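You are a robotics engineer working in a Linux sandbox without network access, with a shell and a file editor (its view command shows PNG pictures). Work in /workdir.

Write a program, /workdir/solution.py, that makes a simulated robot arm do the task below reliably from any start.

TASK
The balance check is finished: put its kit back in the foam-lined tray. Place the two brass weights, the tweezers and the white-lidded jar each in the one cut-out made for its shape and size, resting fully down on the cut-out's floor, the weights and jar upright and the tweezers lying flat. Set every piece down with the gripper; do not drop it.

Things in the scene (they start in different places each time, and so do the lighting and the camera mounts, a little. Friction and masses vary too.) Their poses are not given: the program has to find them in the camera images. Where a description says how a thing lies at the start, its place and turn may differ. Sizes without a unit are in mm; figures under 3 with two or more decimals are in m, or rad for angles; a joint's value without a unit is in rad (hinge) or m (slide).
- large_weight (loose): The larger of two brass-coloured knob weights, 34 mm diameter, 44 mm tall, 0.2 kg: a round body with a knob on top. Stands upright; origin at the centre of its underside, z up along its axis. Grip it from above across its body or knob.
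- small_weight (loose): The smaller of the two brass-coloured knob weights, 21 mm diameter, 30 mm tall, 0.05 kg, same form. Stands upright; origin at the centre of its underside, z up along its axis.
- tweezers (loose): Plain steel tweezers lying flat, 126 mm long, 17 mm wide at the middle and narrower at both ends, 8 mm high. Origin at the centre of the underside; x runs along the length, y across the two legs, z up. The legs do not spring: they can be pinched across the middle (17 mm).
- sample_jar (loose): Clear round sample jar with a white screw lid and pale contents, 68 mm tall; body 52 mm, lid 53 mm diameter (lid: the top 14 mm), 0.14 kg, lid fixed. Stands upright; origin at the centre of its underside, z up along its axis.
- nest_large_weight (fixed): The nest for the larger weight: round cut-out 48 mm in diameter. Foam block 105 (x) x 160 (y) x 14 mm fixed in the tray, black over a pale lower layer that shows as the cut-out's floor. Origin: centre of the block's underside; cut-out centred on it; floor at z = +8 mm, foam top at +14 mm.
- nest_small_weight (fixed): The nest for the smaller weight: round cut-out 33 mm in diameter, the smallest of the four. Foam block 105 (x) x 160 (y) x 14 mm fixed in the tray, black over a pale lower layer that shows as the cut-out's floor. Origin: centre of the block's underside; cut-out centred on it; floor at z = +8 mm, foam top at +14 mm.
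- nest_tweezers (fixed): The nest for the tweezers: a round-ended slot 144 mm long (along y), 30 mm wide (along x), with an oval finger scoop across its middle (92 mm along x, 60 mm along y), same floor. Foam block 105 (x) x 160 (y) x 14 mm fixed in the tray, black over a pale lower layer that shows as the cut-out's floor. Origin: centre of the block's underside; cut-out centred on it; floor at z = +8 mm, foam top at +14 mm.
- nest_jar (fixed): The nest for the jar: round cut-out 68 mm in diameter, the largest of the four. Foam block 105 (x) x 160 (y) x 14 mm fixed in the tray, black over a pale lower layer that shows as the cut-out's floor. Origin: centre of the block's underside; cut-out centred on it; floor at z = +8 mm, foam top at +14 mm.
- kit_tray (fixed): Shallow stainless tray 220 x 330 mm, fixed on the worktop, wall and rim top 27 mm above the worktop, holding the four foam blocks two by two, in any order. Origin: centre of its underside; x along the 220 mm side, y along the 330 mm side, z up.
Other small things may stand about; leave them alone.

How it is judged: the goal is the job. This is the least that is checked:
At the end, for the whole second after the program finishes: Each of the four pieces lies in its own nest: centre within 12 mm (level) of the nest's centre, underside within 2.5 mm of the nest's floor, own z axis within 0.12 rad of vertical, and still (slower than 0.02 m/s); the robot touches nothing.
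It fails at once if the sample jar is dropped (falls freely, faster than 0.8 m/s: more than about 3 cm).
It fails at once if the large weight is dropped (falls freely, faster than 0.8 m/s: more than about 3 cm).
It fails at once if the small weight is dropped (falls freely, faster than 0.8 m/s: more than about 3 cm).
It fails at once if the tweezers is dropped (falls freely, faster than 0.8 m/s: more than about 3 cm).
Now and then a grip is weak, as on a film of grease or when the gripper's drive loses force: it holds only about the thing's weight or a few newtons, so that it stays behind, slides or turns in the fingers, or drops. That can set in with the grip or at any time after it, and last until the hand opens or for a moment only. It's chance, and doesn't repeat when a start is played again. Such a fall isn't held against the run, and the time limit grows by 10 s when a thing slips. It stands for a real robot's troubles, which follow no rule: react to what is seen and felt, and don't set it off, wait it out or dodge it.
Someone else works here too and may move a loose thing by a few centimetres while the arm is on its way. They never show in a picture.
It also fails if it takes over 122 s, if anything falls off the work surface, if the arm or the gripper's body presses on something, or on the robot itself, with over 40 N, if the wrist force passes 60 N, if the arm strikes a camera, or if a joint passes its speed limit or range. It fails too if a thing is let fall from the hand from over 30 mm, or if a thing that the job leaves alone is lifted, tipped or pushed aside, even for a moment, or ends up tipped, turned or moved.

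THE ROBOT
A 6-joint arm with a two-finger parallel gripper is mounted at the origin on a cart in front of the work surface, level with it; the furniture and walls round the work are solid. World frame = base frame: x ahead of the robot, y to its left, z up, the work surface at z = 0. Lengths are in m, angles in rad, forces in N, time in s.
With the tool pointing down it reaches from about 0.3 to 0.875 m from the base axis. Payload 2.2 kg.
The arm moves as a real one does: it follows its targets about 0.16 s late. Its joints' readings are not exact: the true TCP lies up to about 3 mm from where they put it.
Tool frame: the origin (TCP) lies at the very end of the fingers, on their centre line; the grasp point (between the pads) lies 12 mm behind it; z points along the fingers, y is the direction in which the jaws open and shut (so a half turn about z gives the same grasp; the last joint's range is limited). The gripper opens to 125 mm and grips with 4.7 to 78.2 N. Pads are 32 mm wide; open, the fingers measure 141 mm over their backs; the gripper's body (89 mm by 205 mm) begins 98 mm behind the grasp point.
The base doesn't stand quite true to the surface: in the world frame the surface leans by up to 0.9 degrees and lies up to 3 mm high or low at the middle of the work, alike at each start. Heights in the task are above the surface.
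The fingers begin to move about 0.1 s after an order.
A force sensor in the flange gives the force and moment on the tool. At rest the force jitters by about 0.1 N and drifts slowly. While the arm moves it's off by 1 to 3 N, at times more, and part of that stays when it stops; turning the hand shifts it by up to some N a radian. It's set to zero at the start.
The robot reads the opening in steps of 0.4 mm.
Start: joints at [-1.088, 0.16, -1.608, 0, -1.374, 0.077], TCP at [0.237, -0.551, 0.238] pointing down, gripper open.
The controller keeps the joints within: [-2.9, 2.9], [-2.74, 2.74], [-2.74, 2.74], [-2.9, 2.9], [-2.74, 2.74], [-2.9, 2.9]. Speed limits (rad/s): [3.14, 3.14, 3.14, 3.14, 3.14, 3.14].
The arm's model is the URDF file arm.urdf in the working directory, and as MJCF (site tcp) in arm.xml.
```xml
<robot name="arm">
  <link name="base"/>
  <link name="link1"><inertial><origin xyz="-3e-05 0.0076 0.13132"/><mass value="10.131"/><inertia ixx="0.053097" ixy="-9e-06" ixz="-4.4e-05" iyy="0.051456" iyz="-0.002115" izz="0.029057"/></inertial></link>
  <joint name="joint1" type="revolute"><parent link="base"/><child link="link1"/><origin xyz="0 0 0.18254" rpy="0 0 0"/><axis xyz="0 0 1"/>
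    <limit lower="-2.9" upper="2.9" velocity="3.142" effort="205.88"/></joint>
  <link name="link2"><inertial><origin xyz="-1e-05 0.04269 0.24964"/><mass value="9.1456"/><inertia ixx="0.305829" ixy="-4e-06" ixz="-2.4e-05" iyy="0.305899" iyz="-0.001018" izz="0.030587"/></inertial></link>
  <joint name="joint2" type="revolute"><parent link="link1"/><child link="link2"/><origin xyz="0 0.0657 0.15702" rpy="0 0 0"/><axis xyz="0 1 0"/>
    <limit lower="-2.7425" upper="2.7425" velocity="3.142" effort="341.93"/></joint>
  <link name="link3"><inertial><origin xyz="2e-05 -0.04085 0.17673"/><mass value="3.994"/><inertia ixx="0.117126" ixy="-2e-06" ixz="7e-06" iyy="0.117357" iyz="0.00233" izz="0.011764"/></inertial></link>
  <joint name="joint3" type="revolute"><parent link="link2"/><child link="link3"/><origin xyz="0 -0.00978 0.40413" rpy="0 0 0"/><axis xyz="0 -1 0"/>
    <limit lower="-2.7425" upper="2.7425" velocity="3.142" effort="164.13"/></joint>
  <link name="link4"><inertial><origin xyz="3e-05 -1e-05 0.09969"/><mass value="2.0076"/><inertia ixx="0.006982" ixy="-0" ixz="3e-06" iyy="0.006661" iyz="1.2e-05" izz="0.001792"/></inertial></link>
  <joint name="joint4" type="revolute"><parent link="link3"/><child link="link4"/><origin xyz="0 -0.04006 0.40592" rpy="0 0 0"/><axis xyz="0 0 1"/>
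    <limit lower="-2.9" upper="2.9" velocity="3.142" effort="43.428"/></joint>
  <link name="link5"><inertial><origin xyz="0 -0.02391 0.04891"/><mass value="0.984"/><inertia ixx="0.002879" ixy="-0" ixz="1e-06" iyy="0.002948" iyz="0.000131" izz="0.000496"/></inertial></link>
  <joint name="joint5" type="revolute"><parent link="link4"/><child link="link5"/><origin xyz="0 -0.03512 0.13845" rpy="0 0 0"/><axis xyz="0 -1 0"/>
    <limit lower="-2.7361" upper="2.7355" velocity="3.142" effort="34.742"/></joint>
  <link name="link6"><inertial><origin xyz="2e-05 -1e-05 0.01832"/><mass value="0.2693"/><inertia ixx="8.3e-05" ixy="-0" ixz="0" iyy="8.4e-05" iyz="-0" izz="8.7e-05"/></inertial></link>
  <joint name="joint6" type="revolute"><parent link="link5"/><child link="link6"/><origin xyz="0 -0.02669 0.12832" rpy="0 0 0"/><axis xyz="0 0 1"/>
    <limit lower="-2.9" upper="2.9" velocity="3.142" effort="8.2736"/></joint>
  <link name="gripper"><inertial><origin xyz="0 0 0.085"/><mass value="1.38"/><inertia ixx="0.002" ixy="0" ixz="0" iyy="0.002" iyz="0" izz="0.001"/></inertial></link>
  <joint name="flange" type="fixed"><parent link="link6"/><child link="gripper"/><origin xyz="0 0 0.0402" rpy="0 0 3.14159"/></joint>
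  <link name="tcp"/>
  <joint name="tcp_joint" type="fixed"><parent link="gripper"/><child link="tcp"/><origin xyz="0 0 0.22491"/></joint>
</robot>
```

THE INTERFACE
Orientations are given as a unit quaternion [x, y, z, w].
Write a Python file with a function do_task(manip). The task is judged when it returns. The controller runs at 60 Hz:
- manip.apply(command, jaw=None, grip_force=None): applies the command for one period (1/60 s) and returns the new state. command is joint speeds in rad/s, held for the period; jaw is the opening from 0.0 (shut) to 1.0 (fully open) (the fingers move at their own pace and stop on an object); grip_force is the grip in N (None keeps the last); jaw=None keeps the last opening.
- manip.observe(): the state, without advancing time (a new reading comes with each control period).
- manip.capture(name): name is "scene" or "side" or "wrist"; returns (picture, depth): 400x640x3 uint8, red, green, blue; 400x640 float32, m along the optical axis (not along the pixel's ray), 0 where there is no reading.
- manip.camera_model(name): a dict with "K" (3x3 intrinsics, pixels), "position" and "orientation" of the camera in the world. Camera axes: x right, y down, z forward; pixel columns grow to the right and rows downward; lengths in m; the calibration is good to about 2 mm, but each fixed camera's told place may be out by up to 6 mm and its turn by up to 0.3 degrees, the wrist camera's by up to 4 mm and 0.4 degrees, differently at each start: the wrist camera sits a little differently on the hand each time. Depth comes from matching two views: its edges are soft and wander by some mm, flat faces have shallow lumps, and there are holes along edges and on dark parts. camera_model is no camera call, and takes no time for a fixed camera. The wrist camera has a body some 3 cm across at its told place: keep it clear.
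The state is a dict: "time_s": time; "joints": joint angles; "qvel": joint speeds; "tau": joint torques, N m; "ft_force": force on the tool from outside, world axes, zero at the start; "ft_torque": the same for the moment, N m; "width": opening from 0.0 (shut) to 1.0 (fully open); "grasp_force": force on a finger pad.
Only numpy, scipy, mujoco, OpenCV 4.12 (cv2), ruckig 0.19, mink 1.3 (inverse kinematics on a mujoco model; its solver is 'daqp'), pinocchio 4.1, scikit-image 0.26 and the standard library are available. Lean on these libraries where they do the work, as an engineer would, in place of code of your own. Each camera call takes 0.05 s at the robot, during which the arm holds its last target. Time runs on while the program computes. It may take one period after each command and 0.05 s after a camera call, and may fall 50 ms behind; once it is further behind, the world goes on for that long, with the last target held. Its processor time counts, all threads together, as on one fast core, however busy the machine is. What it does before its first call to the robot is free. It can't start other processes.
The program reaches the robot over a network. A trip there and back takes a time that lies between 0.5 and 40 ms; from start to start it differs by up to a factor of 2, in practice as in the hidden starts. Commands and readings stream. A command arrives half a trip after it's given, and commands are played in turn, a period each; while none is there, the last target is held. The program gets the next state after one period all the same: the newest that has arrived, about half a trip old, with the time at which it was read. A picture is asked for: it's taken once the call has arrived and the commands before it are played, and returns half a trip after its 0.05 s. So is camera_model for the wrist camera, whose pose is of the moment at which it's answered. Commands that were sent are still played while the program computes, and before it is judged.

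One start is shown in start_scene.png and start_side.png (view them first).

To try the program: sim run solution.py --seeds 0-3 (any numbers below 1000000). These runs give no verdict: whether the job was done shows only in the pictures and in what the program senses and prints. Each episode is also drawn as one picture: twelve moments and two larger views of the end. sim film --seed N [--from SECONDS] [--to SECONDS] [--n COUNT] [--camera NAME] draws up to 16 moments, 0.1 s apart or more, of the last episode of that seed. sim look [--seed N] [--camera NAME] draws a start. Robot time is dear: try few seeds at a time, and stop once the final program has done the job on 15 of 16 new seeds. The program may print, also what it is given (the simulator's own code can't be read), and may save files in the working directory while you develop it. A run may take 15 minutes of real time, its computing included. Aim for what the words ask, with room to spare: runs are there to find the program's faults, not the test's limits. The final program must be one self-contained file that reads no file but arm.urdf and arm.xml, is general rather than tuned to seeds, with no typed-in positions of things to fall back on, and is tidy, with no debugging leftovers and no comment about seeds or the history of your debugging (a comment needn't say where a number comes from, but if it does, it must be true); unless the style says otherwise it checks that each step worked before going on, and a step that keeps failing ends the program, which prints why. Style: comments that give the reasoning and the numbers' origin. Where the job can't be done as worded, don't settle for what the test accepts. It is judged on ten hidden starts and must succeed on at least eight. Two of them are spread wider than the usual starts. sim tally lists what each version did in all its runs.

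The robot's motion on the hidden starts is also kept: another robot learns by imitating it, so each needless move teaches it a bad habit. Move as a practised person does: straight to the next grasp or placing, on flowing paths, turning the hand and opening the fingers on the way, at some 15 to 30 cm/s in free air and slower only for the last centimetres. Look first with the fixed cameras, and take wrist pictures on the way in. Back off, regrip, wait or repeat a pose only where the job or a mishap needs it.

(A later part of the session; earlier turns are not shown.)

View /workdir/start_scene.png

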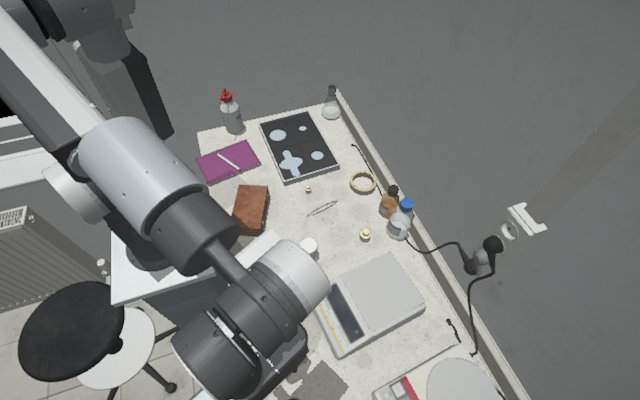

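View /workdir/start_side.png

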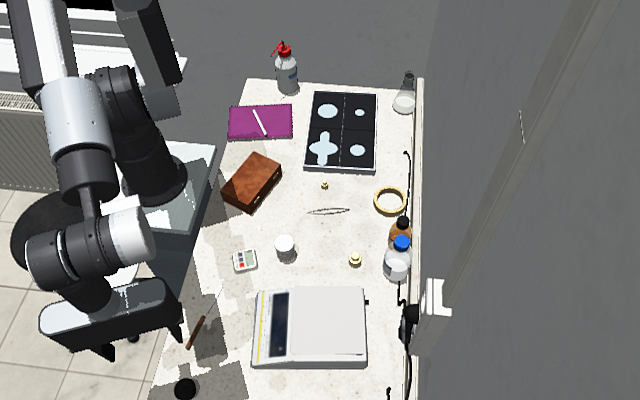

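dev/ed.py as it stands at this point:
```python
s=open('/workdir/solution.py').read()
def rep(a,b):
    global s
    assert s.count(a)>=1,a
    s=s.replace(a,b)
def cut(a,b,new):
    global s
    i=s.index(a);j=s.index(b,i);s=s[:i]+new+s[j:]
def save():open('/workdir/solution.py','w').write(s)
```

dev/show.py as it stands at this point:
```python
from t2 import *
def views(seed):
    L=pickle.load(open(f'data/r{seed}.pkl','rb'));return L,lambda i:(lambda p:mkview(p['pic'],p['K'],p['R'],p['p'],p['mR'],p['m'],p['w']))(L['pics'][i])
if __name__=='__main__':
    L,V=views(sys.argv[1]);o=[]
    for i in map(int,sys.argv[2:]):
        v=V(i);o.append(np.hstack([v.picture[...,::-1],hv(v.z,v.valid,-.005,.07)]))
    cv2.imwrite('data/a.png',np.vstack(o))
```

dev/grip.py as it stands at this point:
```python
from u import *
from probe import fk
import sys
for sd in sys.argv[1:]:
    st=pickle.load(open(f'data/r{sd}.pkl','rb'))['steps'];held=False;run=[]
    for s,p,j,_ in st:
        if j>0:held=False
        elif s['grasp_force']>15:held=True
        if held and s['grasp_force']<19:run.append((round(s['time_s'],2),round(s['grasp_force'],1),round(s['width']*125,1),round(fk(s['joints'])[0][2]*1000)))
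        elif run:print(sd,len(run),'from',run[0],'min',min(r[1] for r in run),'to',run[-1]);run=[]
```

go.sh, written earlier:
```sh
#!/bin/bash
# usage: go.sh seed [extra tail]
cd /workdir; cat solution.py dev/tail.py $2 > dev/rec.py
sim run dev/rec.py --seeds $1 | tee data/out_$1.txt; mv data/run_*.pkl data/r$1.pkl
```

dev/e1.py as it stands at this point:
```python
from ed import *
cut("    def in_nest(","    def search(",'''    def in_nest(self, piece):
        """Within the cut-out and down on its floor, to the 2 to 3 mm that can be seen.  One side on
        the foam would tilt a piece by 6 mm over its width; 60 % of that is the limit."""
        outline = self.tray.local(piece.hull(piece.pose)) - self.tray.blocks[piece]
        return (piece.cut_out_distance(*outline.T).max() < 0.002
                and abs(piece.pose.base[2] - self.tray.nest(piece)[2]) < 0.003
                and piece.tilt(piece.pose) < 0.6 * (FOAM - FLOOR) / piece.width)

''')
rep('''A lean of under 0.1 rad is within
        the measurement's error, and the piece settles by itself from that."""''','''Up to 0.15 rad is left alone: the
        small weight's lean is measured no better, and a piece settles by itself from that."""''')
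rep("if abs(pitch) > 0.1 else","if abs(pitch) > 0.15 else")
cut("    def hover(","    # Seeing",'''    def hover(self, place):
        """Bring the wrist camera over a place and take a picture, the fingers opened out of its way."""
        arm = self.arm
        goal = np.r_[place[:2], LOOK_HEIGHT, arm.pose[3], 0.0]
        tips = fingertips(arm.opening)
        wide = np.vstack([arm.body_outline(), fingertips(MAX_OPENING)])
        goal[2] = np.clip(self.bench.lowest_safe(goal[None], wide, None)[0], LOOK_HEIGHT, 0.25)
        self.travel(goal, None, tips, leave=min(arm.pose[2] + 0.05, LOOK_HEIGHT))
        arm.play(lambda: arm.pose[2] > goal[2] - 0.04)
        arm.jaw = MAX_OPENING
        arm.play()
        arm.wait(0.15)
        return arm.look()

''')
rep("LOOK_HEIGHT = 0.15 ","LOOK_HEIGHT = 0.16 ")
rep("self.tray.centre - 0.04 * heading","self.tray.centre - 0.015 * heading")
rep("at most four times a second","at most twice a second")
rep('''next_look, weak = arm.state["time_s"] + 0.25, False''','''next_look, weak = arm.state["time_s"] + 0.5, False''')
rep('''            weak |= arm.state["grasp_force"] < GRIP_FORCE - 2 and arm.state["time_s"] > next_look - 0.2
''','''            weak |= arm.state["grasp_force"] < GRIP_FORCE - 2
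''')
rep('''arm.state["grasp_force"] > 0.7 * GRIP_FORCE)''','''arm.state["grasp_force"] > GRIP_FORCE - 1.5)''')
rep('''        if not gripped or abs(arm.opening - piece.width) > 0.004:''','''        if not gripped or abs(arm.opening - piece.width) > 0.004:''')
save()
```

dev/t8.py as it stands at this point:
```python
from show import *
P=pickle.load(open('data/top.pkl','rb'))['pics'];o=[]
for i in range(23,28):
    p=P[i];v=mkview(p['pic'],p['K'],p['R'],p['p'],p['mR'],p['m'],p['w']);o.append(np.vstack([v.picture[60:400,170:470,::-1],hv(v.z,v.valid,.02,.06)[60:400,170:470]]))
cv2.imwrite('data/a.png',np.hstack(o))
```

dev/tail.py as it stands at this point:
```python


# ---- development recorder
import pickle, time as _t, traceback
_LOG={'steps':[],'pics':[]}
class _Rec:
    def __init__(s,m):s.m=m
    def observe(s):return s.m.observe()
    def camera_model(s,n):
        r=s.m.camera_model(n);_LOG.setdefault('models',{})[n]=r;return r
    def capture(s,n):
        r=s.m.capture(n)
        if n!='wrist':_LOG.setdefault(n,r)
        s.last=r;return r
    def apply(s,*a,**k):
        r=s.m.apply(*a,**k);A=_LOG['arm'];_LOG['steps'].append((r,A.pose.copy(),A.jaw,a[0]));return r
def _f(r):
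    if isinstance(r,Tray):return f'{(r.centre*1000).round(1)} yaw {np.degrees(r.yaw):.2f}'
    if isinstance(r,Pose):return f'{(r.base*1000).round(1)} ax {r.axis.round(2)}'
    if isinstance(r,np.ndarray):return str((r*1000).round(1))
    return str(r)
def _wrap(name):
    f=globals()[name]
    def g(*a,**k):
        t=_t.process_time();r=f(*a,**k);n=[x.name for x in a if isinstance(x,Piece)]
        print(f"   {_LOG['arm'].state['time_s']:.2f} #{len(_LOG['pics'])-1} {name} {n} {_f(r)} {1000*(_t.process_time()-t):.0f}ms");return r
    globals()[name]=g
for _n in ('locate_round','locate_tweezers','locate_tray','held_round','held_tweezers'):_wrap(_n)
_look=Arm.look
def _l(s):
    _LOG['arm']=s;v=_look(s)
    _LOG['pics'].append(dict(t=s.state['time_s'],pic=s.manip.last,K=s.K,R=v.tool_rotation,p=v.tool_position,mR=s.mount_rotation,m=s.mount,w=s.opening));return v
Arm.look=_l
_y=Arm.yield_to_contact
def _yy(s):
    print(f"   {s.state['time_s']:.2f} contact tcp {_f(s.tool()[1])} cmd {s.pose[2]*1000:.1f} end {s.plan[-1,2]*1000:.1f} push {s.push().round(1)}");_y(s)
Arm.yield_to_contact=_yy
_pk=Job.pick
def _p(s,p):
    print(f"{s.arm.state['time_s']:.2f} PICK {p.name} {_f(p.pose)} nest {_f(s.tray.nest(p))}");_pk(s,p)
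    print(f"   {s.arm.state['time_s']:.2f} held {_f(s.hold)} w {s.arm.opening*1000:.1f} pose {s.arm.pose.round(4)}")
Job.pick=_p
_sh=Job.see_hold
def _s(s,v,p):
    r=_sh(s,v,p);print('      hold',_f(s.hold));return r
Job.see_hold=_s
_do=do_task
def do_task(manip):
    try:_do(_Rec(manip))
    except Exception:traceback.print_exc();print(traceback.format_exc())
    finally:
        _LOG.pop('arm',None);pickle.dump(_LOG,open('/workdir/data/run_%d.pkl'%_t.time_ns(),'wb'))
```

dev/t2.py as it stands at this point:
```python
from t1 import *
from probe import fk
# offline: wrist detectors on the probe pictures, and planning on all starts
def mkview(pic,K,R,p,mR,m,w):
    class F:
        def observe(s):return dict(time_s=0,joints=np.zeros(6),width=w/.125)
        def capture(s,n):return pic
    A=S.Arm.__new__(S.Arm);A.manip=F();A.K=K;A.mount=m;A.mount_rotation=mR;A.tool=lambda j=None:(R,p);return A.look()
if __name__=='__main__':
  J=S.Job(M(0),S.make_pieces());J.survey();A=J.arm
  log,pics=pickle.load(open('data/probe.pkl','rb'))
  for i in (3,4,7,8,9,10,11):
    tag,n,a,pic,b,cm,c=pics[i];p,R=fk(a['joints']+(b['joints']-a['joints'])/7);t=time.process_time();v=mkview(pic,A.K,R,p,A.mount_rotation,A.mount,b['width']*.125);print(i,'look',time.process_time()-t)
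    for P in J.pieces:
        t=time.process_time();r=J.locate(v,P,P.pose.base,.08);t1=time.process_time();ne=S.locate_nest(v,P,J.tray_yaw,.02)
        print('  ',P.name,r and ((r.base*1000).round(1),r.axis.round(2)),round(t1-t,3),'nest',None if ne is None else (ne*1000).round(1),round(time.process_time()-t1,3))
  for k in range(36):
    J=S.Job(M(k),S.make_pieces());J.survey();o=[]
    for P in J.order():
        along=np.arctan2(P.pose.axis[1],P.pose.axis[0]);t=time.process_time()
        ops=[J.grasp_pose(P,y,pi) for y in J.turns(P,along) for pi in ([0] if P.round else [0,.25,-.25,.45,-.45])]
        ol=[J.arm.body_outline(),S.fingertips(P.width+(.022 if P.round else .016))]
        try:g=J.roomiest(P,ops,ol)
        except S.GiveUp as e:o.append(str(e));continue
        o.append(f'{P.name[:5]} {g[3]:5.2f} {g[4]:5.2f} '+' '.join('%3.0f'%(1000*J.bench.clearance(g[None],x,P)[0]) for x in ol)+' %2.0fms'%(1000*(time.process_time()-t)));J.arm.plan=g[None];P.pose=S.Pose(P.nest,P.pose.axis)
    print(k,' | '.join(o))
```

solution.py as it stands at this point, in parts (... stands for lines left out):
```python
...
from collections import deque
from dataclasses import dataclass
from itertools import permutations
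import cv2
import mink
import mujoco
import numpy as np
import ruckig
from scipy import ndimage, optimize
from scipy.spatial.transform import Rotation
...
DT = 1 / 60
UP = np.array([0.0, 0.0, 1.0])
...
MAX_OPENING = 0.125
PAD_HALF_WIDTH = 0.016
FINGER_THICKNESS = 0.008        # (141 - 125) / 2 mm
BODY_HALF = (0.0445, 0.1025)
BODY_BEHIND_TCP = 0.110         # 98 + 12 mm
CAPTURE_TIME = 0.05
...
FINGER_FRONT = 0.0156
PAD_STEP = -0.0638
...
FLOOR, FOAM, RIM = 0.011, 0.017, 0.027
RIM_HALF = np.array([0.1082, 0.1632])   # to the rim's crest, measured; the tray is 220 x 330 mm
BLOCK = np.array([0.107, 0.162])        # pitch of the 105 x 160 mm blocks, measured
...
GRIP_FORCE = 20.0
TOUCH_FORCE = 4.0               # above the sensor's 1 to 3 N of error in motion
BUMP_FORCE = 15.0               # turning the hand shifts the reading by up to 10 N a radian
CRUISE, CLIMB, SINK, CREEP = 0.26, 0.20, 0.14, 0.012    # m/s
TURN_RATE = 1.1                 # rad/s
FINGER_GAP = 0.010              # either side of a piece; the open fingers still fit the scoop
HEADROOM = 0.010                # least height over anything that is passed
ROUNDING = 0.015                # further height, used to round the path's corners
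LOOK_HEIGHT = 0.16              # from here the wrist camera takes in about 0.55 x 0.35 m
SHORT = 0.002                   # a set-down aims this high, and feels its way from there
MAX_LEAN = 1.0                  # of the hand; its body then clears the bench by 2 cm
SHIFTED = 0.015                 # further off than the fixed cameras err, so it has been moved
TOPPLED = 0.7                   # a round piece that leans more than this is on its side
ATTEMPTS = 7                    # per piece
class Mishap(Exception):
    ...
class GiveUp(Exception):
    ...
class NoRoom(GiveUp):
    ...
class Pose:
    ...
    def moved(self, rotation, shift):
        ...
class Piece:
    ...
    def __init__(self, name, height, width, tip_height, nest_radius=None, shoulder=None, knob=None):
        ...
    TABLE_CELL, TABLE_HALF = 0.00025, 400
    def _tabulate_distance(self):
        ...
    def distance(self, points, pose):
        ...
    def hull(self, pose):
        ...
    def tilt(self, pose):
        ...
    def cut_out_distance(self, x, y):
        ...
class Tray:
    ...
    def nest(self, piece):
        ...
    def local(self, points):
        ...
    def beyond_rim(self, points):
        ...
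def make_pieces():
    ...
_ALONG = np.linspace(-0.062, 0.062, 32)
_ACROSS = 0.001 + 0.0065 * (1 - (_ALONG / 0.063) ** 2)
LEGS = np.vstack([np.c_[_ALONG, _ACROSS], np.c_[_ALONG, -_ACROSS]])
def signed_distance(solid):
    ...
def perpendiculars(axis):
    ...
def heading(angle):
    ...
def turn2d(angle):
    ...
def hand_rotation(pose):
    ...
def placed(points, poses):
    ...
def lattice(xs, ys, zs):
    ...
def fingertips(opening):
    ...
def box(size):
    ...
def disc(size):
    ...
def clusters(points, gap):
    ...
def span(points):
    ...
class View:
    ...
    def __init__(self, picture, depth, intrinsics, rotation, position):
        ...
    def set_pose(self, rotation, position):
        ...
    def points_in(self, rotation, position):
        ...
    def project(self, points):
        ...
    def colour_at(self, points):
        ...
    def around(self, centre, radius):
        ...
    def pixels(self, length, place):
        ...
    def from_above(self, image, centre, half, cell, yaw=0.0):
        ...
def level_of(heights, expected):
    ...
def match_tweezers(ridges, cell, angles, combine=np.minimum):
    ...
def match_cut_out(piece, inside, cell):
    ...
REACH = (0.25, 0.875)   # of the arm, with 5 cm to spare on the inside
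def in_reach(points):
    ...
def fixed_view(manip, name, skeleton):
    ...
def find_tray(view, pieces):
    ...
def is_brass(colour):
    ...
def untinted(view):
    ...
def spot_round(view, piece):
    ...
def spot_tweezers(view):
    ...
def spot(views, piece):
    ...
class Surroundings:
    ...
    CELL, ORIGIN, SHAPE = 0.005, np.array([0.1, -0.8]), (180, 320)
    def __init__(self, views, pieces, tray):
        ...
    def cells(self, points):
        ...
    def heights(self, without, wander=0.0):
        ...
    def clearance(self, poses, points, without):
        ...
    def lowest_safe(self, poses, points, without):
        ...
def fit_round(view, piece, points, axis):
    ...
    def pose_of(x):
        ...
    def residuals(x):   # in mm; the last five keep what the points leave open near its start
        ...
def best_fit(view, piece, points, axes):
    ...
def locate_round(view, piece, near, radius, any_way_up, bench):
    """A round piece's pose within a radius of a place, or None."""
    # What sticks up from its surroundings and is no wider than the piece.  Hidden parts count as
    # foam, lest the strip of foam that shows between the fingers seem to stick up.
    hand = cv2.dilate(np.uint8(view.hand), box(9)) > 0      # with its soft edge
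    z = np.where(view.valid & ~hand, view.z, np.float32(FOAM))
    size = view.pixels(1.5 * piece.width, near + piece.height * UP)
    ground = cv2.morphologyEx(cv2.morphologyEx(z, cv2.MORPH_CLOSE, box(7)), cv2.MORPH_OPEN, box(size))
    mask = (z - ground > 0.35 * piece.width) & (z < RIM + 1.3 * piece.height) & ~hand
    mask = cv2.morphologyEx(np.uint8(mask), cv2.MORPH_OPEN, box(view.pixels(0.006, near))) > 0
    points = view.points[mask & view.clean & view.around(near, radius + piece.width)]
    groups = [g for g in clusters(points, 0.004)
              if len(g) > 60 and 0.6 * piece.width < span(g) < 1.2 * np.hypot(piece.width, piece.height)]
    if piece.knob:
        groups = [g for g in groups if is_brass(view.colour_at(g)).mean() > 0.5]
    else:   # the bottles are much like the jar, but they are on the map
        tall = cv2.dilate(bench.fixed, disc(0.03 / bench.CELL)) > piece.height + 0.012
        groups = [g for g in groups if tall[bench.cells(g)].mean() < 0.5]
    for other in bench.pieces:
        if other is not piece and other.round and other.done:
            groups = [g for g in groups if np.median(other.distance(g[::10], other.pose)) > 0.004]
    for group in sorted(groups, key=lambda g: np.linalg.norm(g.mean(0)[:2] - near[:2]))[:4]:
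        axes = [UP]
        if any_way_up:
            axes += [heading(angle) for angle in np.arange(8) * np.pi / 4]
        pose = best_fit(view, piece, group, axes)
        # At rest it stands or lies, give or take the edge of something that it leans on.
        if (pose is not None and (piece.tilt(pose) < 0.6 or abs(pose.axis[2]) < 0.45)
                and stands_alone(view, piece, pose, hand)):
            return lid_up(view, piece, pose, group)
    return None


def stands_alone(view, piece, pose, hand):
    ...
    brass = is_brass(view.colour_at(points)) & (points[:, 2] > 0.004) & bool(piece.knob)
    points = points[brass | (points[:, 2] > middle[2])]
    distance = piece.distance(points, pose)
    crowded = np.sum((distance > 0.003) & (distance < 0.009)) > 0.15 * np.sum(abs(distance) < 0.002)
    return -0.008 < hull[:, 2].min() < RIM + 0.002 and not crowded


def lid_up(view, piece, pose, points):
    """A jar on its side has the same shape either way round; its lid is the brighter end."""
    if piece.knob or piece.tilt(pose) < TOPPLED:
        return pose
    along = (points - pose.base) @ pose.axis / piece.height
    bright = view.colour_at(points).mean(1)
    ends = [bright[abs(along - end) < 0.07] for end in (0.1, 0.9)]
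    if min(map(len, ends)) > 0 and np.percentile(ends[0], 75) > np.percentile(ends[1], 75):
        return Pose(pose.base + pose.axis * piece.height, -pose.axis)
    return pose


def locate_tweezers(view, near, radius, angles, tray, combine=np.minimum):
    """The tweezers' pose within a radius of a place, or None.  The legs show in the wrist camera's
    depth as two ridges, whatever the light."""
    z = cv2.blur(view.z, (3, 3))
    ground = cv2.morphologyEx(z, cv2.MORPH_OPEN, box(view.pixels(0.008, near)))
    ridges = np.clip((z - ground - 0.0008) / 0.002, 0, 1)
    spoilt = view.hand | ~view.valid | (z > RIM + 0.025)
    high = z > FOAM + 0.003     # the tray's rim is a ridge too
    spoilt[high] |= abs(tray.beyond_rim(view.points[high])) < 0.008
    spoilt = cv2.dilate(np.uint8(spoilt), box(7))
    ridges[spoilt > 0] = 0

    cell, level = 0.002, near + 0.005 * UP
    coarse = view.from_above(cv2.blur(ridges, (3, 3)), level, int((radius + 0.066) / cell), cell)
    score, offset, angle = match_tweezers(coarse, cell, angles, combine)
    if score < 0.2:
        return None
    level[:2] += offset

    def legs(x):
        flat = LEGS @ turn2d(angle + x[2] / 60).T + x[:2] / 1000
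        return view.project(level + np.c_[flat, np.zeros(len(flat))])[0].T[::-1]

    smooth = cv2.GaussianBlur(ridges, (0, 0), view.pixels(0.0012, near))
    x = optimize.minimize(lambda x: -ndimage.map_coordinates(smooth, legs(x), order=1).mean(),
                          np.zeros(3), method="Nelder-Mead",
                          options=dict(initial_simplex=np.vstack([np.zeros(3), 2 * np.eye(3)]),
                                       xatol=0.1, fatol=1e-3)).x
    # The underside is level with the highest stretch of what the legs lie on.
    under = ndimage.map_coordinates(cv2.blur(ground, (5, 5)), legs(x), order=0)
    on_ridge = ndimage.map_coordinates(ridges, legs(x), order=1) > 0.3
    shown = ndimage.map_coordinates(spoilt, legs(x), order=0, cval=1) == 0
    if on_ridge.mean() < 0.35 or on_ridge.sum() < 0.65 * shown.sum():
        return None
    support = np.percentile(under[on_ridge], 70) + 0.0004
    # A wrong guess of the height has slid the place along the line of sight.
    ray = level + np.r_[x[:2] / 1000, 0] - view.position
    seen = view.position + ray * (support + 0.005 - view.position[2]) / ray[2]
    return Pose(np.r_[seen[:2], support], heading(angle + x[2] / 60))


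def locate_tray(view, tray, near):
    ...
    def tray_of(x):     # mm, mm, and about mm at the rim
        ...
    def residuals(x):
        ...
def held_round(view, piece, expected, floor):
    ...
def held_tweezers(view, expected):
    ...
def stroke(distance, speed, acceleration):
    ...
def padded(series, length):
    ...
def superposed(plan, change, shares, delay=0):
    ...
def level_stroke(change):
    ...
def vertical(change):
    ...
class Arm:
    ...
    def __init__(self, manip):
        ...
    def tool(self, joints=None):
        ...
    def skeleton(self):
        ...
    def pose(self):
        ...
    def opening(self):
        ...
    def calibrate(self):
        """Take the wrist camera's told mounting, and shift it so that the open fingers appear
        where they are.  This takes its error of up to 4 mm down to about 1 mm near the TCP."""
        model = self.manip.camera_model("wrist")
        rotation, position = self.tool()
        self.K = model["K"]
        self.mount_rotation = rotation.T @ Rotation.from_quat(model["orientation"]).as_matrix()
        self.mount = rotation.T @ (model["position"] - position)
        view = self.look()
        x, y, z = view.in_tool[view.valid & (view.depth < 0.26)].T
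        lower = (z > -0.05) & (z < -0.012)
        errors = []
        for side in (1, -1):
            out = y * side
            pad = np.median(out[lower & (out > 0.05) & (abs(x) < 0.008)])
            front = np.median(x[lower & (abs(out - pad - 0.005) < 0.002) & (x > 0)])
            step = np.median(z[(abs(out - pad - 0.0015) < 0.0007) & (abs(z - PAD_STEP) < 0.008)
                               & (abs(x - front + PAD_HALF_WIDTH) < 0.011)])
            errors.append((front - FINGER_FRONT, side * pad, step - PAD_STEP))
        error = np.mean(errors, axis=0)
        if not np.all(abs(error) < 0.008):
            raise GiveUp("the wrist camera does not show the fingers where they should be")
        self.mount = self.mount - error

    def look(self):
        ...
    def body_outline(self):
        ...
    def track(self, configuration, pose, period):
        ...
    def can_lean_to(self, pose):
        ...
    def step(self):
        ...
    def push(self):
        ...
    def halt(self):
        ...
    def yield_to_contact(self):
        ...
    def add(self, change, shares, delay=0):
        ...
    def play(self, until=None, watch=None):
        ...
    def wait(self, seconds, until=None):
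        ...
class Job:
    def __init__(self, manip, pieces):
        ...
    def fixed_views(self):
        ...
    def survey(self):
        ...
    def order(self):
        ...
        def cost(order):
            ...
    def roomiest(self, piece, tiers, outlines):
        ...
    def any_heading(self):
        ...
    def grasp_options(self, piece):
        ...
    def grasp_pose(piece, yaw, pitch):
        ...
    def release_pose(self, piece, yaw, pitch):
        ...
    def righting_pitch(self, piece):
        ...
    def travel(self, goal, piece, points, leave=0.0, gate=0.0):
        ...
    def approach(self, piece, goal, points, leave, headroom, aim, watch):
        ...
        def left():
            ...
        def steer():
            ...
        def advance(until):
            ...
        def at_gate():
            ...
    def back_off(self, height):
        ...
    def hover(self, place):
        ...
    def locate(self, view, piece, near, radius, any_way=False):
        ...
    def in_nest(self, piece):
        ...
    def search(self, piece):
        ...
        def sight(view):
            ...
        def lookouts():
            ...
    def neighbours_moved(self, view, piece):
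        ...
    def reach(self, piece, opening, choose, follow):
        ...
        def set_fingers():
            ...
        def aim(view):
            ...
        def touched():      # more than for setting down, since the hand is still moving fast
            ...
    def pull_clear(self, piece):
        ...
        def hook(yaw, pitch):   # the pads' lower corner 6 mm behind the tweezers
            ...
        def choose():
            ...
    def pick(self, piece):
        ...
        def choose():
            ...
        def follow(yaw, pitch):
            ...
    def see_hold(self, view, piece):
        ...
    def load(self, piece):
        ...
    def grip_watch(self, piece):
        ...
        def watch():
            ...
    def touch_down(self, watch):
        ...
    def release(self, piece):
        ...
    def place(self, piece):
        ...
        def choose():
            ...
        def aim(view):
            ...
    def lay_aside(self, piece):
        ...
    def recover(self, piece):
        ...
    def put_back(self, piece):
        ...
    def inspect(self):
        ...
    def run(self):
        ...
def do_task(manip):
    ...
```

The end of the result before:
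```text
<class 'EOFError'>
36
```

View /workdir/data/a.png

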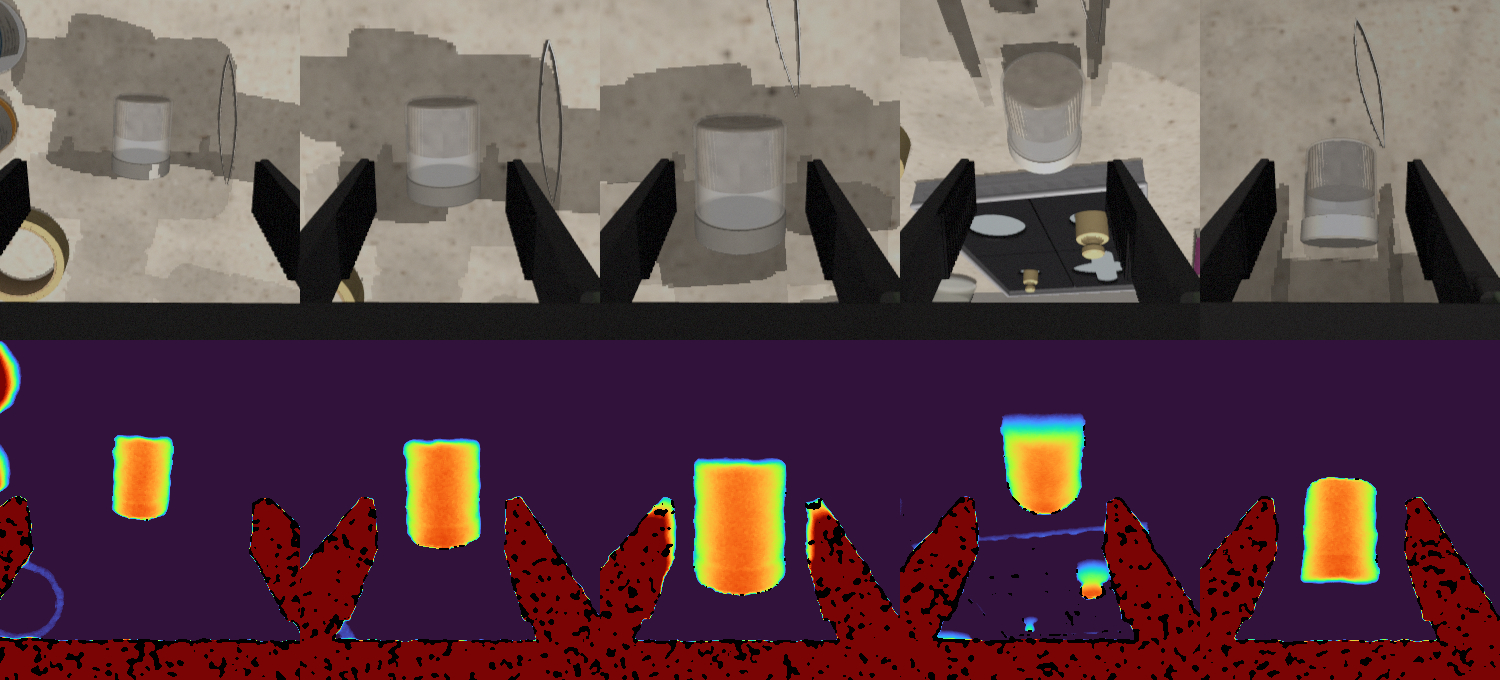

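```bash
cd /workdir; cat > dev/e1.py <<'E'
from ed import *
cut("def lid_up(","def locate_tweezers",'''def lid_up(piece, pose, points):
    """The jar fits on its side either way round.  Its lid, 14 mm deep, is the end at which the
    side steps out a little; shadows make its colour useless for this."""
    if piece.knob or piece.tilt(pose) < TOPPLED:
        return pose
    along, proud = (points - pose.base) @ pose.axis, piece.distance(points, pose)

    def step(depth):
        lid, body = proud[abs(depth - 0.009) < 0.003], proud[abs(depth - 0.020) < 0.004]
        return np.median(lid) - np.median(body) if min(len(lid), len(body)) > 20 else 0.0004

    if step(along) > step(piece.height - along):
        return Pose(pose.base + pose.axis * piece.height, -pose.axis)
    return pose


''')
rep("lid_up(view, piece, pose, group)","lid_up(piece, pose, group)")
rep("abs(arm.opening - piece.width) > 0.004:","abs(arm.opening - piece.width) > 0.006:")
save()
E
(cd dev; python e1.py); cat > dev/t8.py <<'E'
from show import *
J=S.Job(M(8),S.make_pieces());J.survey();P=pickle.load(open('data/top.pkl','rb'))['pics']
lu=S.lid_up
def g(piece,pose,points):
    along, proud = (points - pose.base) @ pose.axis, piece.distance(points, pose)
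    print('   ',pose.axis.round(1),[round(1000*float(np.median(proud[abs(along-a)<.002])),1) for a in np.arange(.004,.066,.004)]);return lu(piece,pose,points)
S.lid_up=g
for i in range(23,28):
    p=P[i];v=mkview(p['pic'],p['K'],p['R'],p['p'],p['mR'],p['m'],p['w']);r=J.locate(v,J.pieces[2],v.tool_position*(1,1,0),.2,True);print(i,r)
E
python dev/t8.py 2>&1 | grep -v -i warn
```

```text
    [-0.  1.  0.] [0.0, -0.0, -0.0, -0.0, 0.1, 0.2, 0.2, 0.2, 0.1, -0.1, -0.1, -0.2, -0.5, 0.2, 0.2, -0.2]
23 Pose(base=array([ 0.60080923, -0.17137326,  0.02361238]), axis=array([-0.00271742,  0.99976603,  0.02145946]))
    [-0.  1.  0.] [-0.0, -0.1, 0.1, 0.2, 0.1, -0.0, 0.0, 0.0, -0.1, -0.0, -0.1, -0.1, -0.3, 0.3, 0.4, 0.4]
24 Pose(base=array([ 0.6009038 , -0.1713089 ,  0.02401206]), axis=array([-0.01362279,  0.99964807,  0.02276311]))
    [0.1 1.  0. ] [0.1, 0.1, -0.0, -0.1, -0.0, -0.0, -0.0, -0.0, 0.1, 0.1, -0.1, -0.1, -0.5, 0.2, 0.2, 0.1]
25 Pose(base=array([ 0.54814258, -0.07867032,  0.02363829]), axis=array([0.07734472, 0.99669802, 0.02471545]))
    [0.1 1.  0. ] [-0.2, -0.0, 0.0, 0.2, 0.2, 0.3, 0.3, 0.4, 0.2, -0.0, -0.2, -0.3, -0.4, 0.1, 0.2, 0.0]
26 Pose(base=array([ 0.54718022, -0.07823507,  0.02293403]), axis=array([0.06705667, 0.99749325, 0.02259694]))
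    [0.1 1.  0. ] [-0.0, 0.2, 0.2, 0.3, 0.2, 0.1, -0.1, -0.1, -0.2, -0.2, -0.2, -0.2, -0.4, 0.3, 0.1, 0.2]
27 Pose(base=array([ 0.54899294, -0.0795804 ,  0.02313116]), axis=array([0.07176101, 0.99694939, 0.03069658]))
```

```bash
cd /workdir; cat > dev/e1.py <<'E'
from ed import *
rep("proud[abs(depth - 0.020) < 0.004]","proud[abs(depth - 0.017) < 0.002]")
rep("> 20 else 0.0004","> 20 else 0.0003")
rep("side steps out a little;","side steps out by half a millimetre;")
rep('''        if not np.all(abs(error) < 0.008):
            raise GiveUp("the wrist camera does not show the fingers where they should be")
        self.mount = self.mount - error
''','''        if np.all(abs(error) < 0.008):
            self.mount = self.mount - error
        else:
            print("The wrist camera does not show the fingers clearly; using its told place.")
''')
save()
E
(cd dev; python e1.py)
python - <<'E'
s=open('/workdir/dev/tail.py').read()
s=s.replace("pic=s.manip.last,","pic=(s.manip.last[0],np.uint16(np.clip(s.manip.last[1],0,3)*20000)),").replace("_LOG.pop('arm',None);","_LOG.pop('arm',None);_LOG['pics']=_LOG['pics'][:44];")
open('/workdir/dev/tail.py','w').write(s)
s=open('/workdir/dev/t2.py').read()
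s=s.replace("def capture(s,n):return pic","def capture(s,n):return pic if pic[1].dtype==np.float32 else (pic[0],np.float32(pic[1])/20000)")
open('/workdir/dev/t2.py','w').write(s)
E
rm data/r8.pkl; cat > dev/t9.py <<'E'
from show import *
for k in range(36):
    J=S.Job(M(k),S.make_pieces());J.survey();b=J.arm.body_outline();Tw=J.pieces[3]
    for p in J.pieces:p.pose=S.Pose(J.tray.nest(p),S.UP if p.round else S.heading(1.5))
    print(k,[(('*' if p is Tw else '')+'%d/%d'%tuple(1000*J.bench.clearance(np.array([np.r_[J.tray.nest(p)+[0,0,.002],J.tray.yaw+a,0] for a in(-1.571,1.571)]),b,p))) for p in J.pieces],J.tray.centre.round(3))
E
python dev/t9.py; for s in 100 101 102 103 104 105; do dev/go.sh $s | grep -E "^seed.*(ran|stop)|peaks|s: |All four|Stopped|Error|None"; python dev/grip.py $s; done
```

```text
0 ['79/77', '64/59', '116/116', '*208/208'] [0.53  0.217 0.   ]
1 ['37/37', '92/59', '142/142', '*19/19'] [0.585 0.229 0.   ]
2 ['97/97', '51/51', '57/42', '*188/188'] [0.542 0.245 0.   ]
3 ['182/182', '27/27', '72/72', '*53/34'] [0.554 0.253 0.   ]
4 ['199/199', '107/107', '64/59', '*67/67'] [0.531 0.218 0.   ]
5 ['43/28', '189/187', '43/43', '*107/107'] [0.531 0.253 0.   ]
6 ['15/15', '77/77', '51/19', '*182/182'] [0.563 0.258 0.   ]
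7 ['117/117', '102/102', '220/220', '*127/127'] [0.523 0.148 0.   ]
8 ['167/167', '40/40', '62/62', '*84/62'] [0.562 0.223 0.   ]
9 ['80/53', '54/54', '26/26', '*159/159'] [0.567 0.233 0.   ]
10 ['186/186', '40/40', '107/107', '*50/27'] [0.536 0.25  0.   ]
11 ['57/40', '190/190', '106/106', '*61/58'] [0.53  0.226 0.   ]
12 ['178/178', '36/32', '46/43', '*112/112'] [0.529 0.245 0.   ]
13 ['28/28', '82/82', '63/35', '*192/192'] [0.557 0.243 0.   ]
14 ['37/37', '162/162', '57/57', '*88/62'] [0.559 0.226 0.   ]
15 ['41/41', '107/107', '171/171', '*41/26'] [0.537 0.252 0.   ]
16 ['209/209', '90/90', '96/96', '*103/103'] [0.537 0.18  0.   ]
17 ['170/168', '37/7', '94/94', '*22/12'] [0.542 0.274 0.   ]
18 ['212/212', '82/82', '107/107', '*83/78'] [0.541 0.201 0.   ]
19 ['44/44', '92/92', '182/182', '*48/28'] [0.544 0.244 0.   ]
20 ['17/2', '37/7', '77/77', '*173/167'] [0.559 0.273 0.   ]
21 ['46/46', '54/42', '107/107', '*192/192'] [0.539 0.237 0.   ]
22 ['51/37', '97/97', '202/202', '*56/47'] [0.528 0.243 0.   ]
23 ['68/57', '67/67', '100/100', '*202/202'] [0.543 0.217 0.   ]
24 ['177/177', '19/19', '67/43', '*72/72'] [0.559 0.232 0.   ]
25 ['102/102', '46/46', '207/207', '*59/52'] [0.532 0.227 0.   ]
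26 ['92/92', '197/182', '43/7', '*33/17'] [0.53  0.267 0.   ]
27 ['35/17', '24/22', '92/92', '*172/172'] [0.552 0.267 0.   ]
28 ['62/62', '192/192', '85/69', '*88/88'] [0.556 0.211 0.   ]
29 ['97/97', '114/114', '211/211', '*128/128'] [0.531 0.142 0.   ]
30 ['82/82', '27/22', '47/22', '*187/187'] [0.554 0.262 0.   ]
31 ['43/37', '97/97', '199/197', '*40/37'] [0.533 0.246 0.   ]
32 ['92/92', '29/29', '191/191', '*53/32'] [0.544 0.248 0.   ]
33 ['107/107', '47/47', '193/193', '*44/37'] [0.531 0.248 0.   ]
34 ['157/157', '4/4', '52/52', '*62/30'] [0.575 0.252 0.   ]
35 ['13/13', '132/132', '27/27', '*84/52'] [0.582 0.224 0.   ]
seed 100: ran (28.5 s, 0.6 s of it while the program computed)
  peaks (forces smoothed over 0.04 s; joint_speed as a share of its limit): {'wrist_N': 10.67, 'joint_speed': 0.32}
    All four pieces are in their nests.
seed 101: ran (31.29 s, 0.76 s of it while the program computed)
  peaks (forces smoothed over 0.04 s; joint_speed as a share of its limit): {'wrist_N': 9.54, 'joint_speed': 0.48}
       2.47 #1 locate_tweezers [] None 28ms
       2.47 #1 locate_tweezers [] None 83ms
       18.27 #13 locate_tray [] None 2ms
    18.4 s: the large weight slipped
    All four pieces are in their nests.
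101 25 from (18.09, 14.9, 32.7, 13) min 0.0 to (18.56, 0.0, 4.3, 48)
seed 102: ran (31.99 s, 0.72 s of it while the program computed)
  peaks (forces smoothed over 0.04 s; joint_speed as a share of its limit): {'wrist_N': 8.95, 'joint_speed': 0.5}; upsets: ['sample_jar was moved 26 mm at 2.6 s']
       5.11 #3 locate_tray [] None 4ms
       5.62 #4 locate_tray [] None 4ms
    All four pieces are in their nests.
102 29 from (5.05, 13.4, 52.0, 85) min 9.1 to (5.63, 9.1, 52.0, 87)
seed 103: ran (31.39 s, 0.64 s of it while the program computed)
  peaks (forces smoothed over 0.04 s; joint_speed as a share of its limit): {'wrist_N': 9.99, 'joint_speed': 0.57}; upsets: ['sample_jar was moved 18 mm at 2.2 s']
    All four pieces are in their nests.
seed 104: ran (27.22 s, 0.56 s of it while the program computed)
  peaks (forces smoothed over 0.04 s; joint_speed as a share of its limit): {'wrist_N': 9.64, 'joint_speed': 0.19}
       2.63 #2 locate_round ['large weight'] None 32ms
    All four pieces are in their nests.
104 1 from (20.84, 18.8, 33.1, 11) min 18.8 to (20.84, 18.8, 33.1, 11)
seed 105: ran (29.12 s, 0.58 s of it while the program computed)
  peaks (forces smoothed over 0.04 s; joint_speed as a share of its limit): {'wrist_N': 8.8, 'joint_speed': 0.29}; upsets: ['sample_jar was moved 29 mm at 2.6 s']
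       2.60 #1 locate_tweezers [] None 32ms
       2.60 #1 locate_tweezers [] None 64ms
    All four pieces are in their nests.
105 1 from (22.22, 17.6, 33.1, 11) min 17.6 to (22.22, 17.6, 33.1, 11)
```

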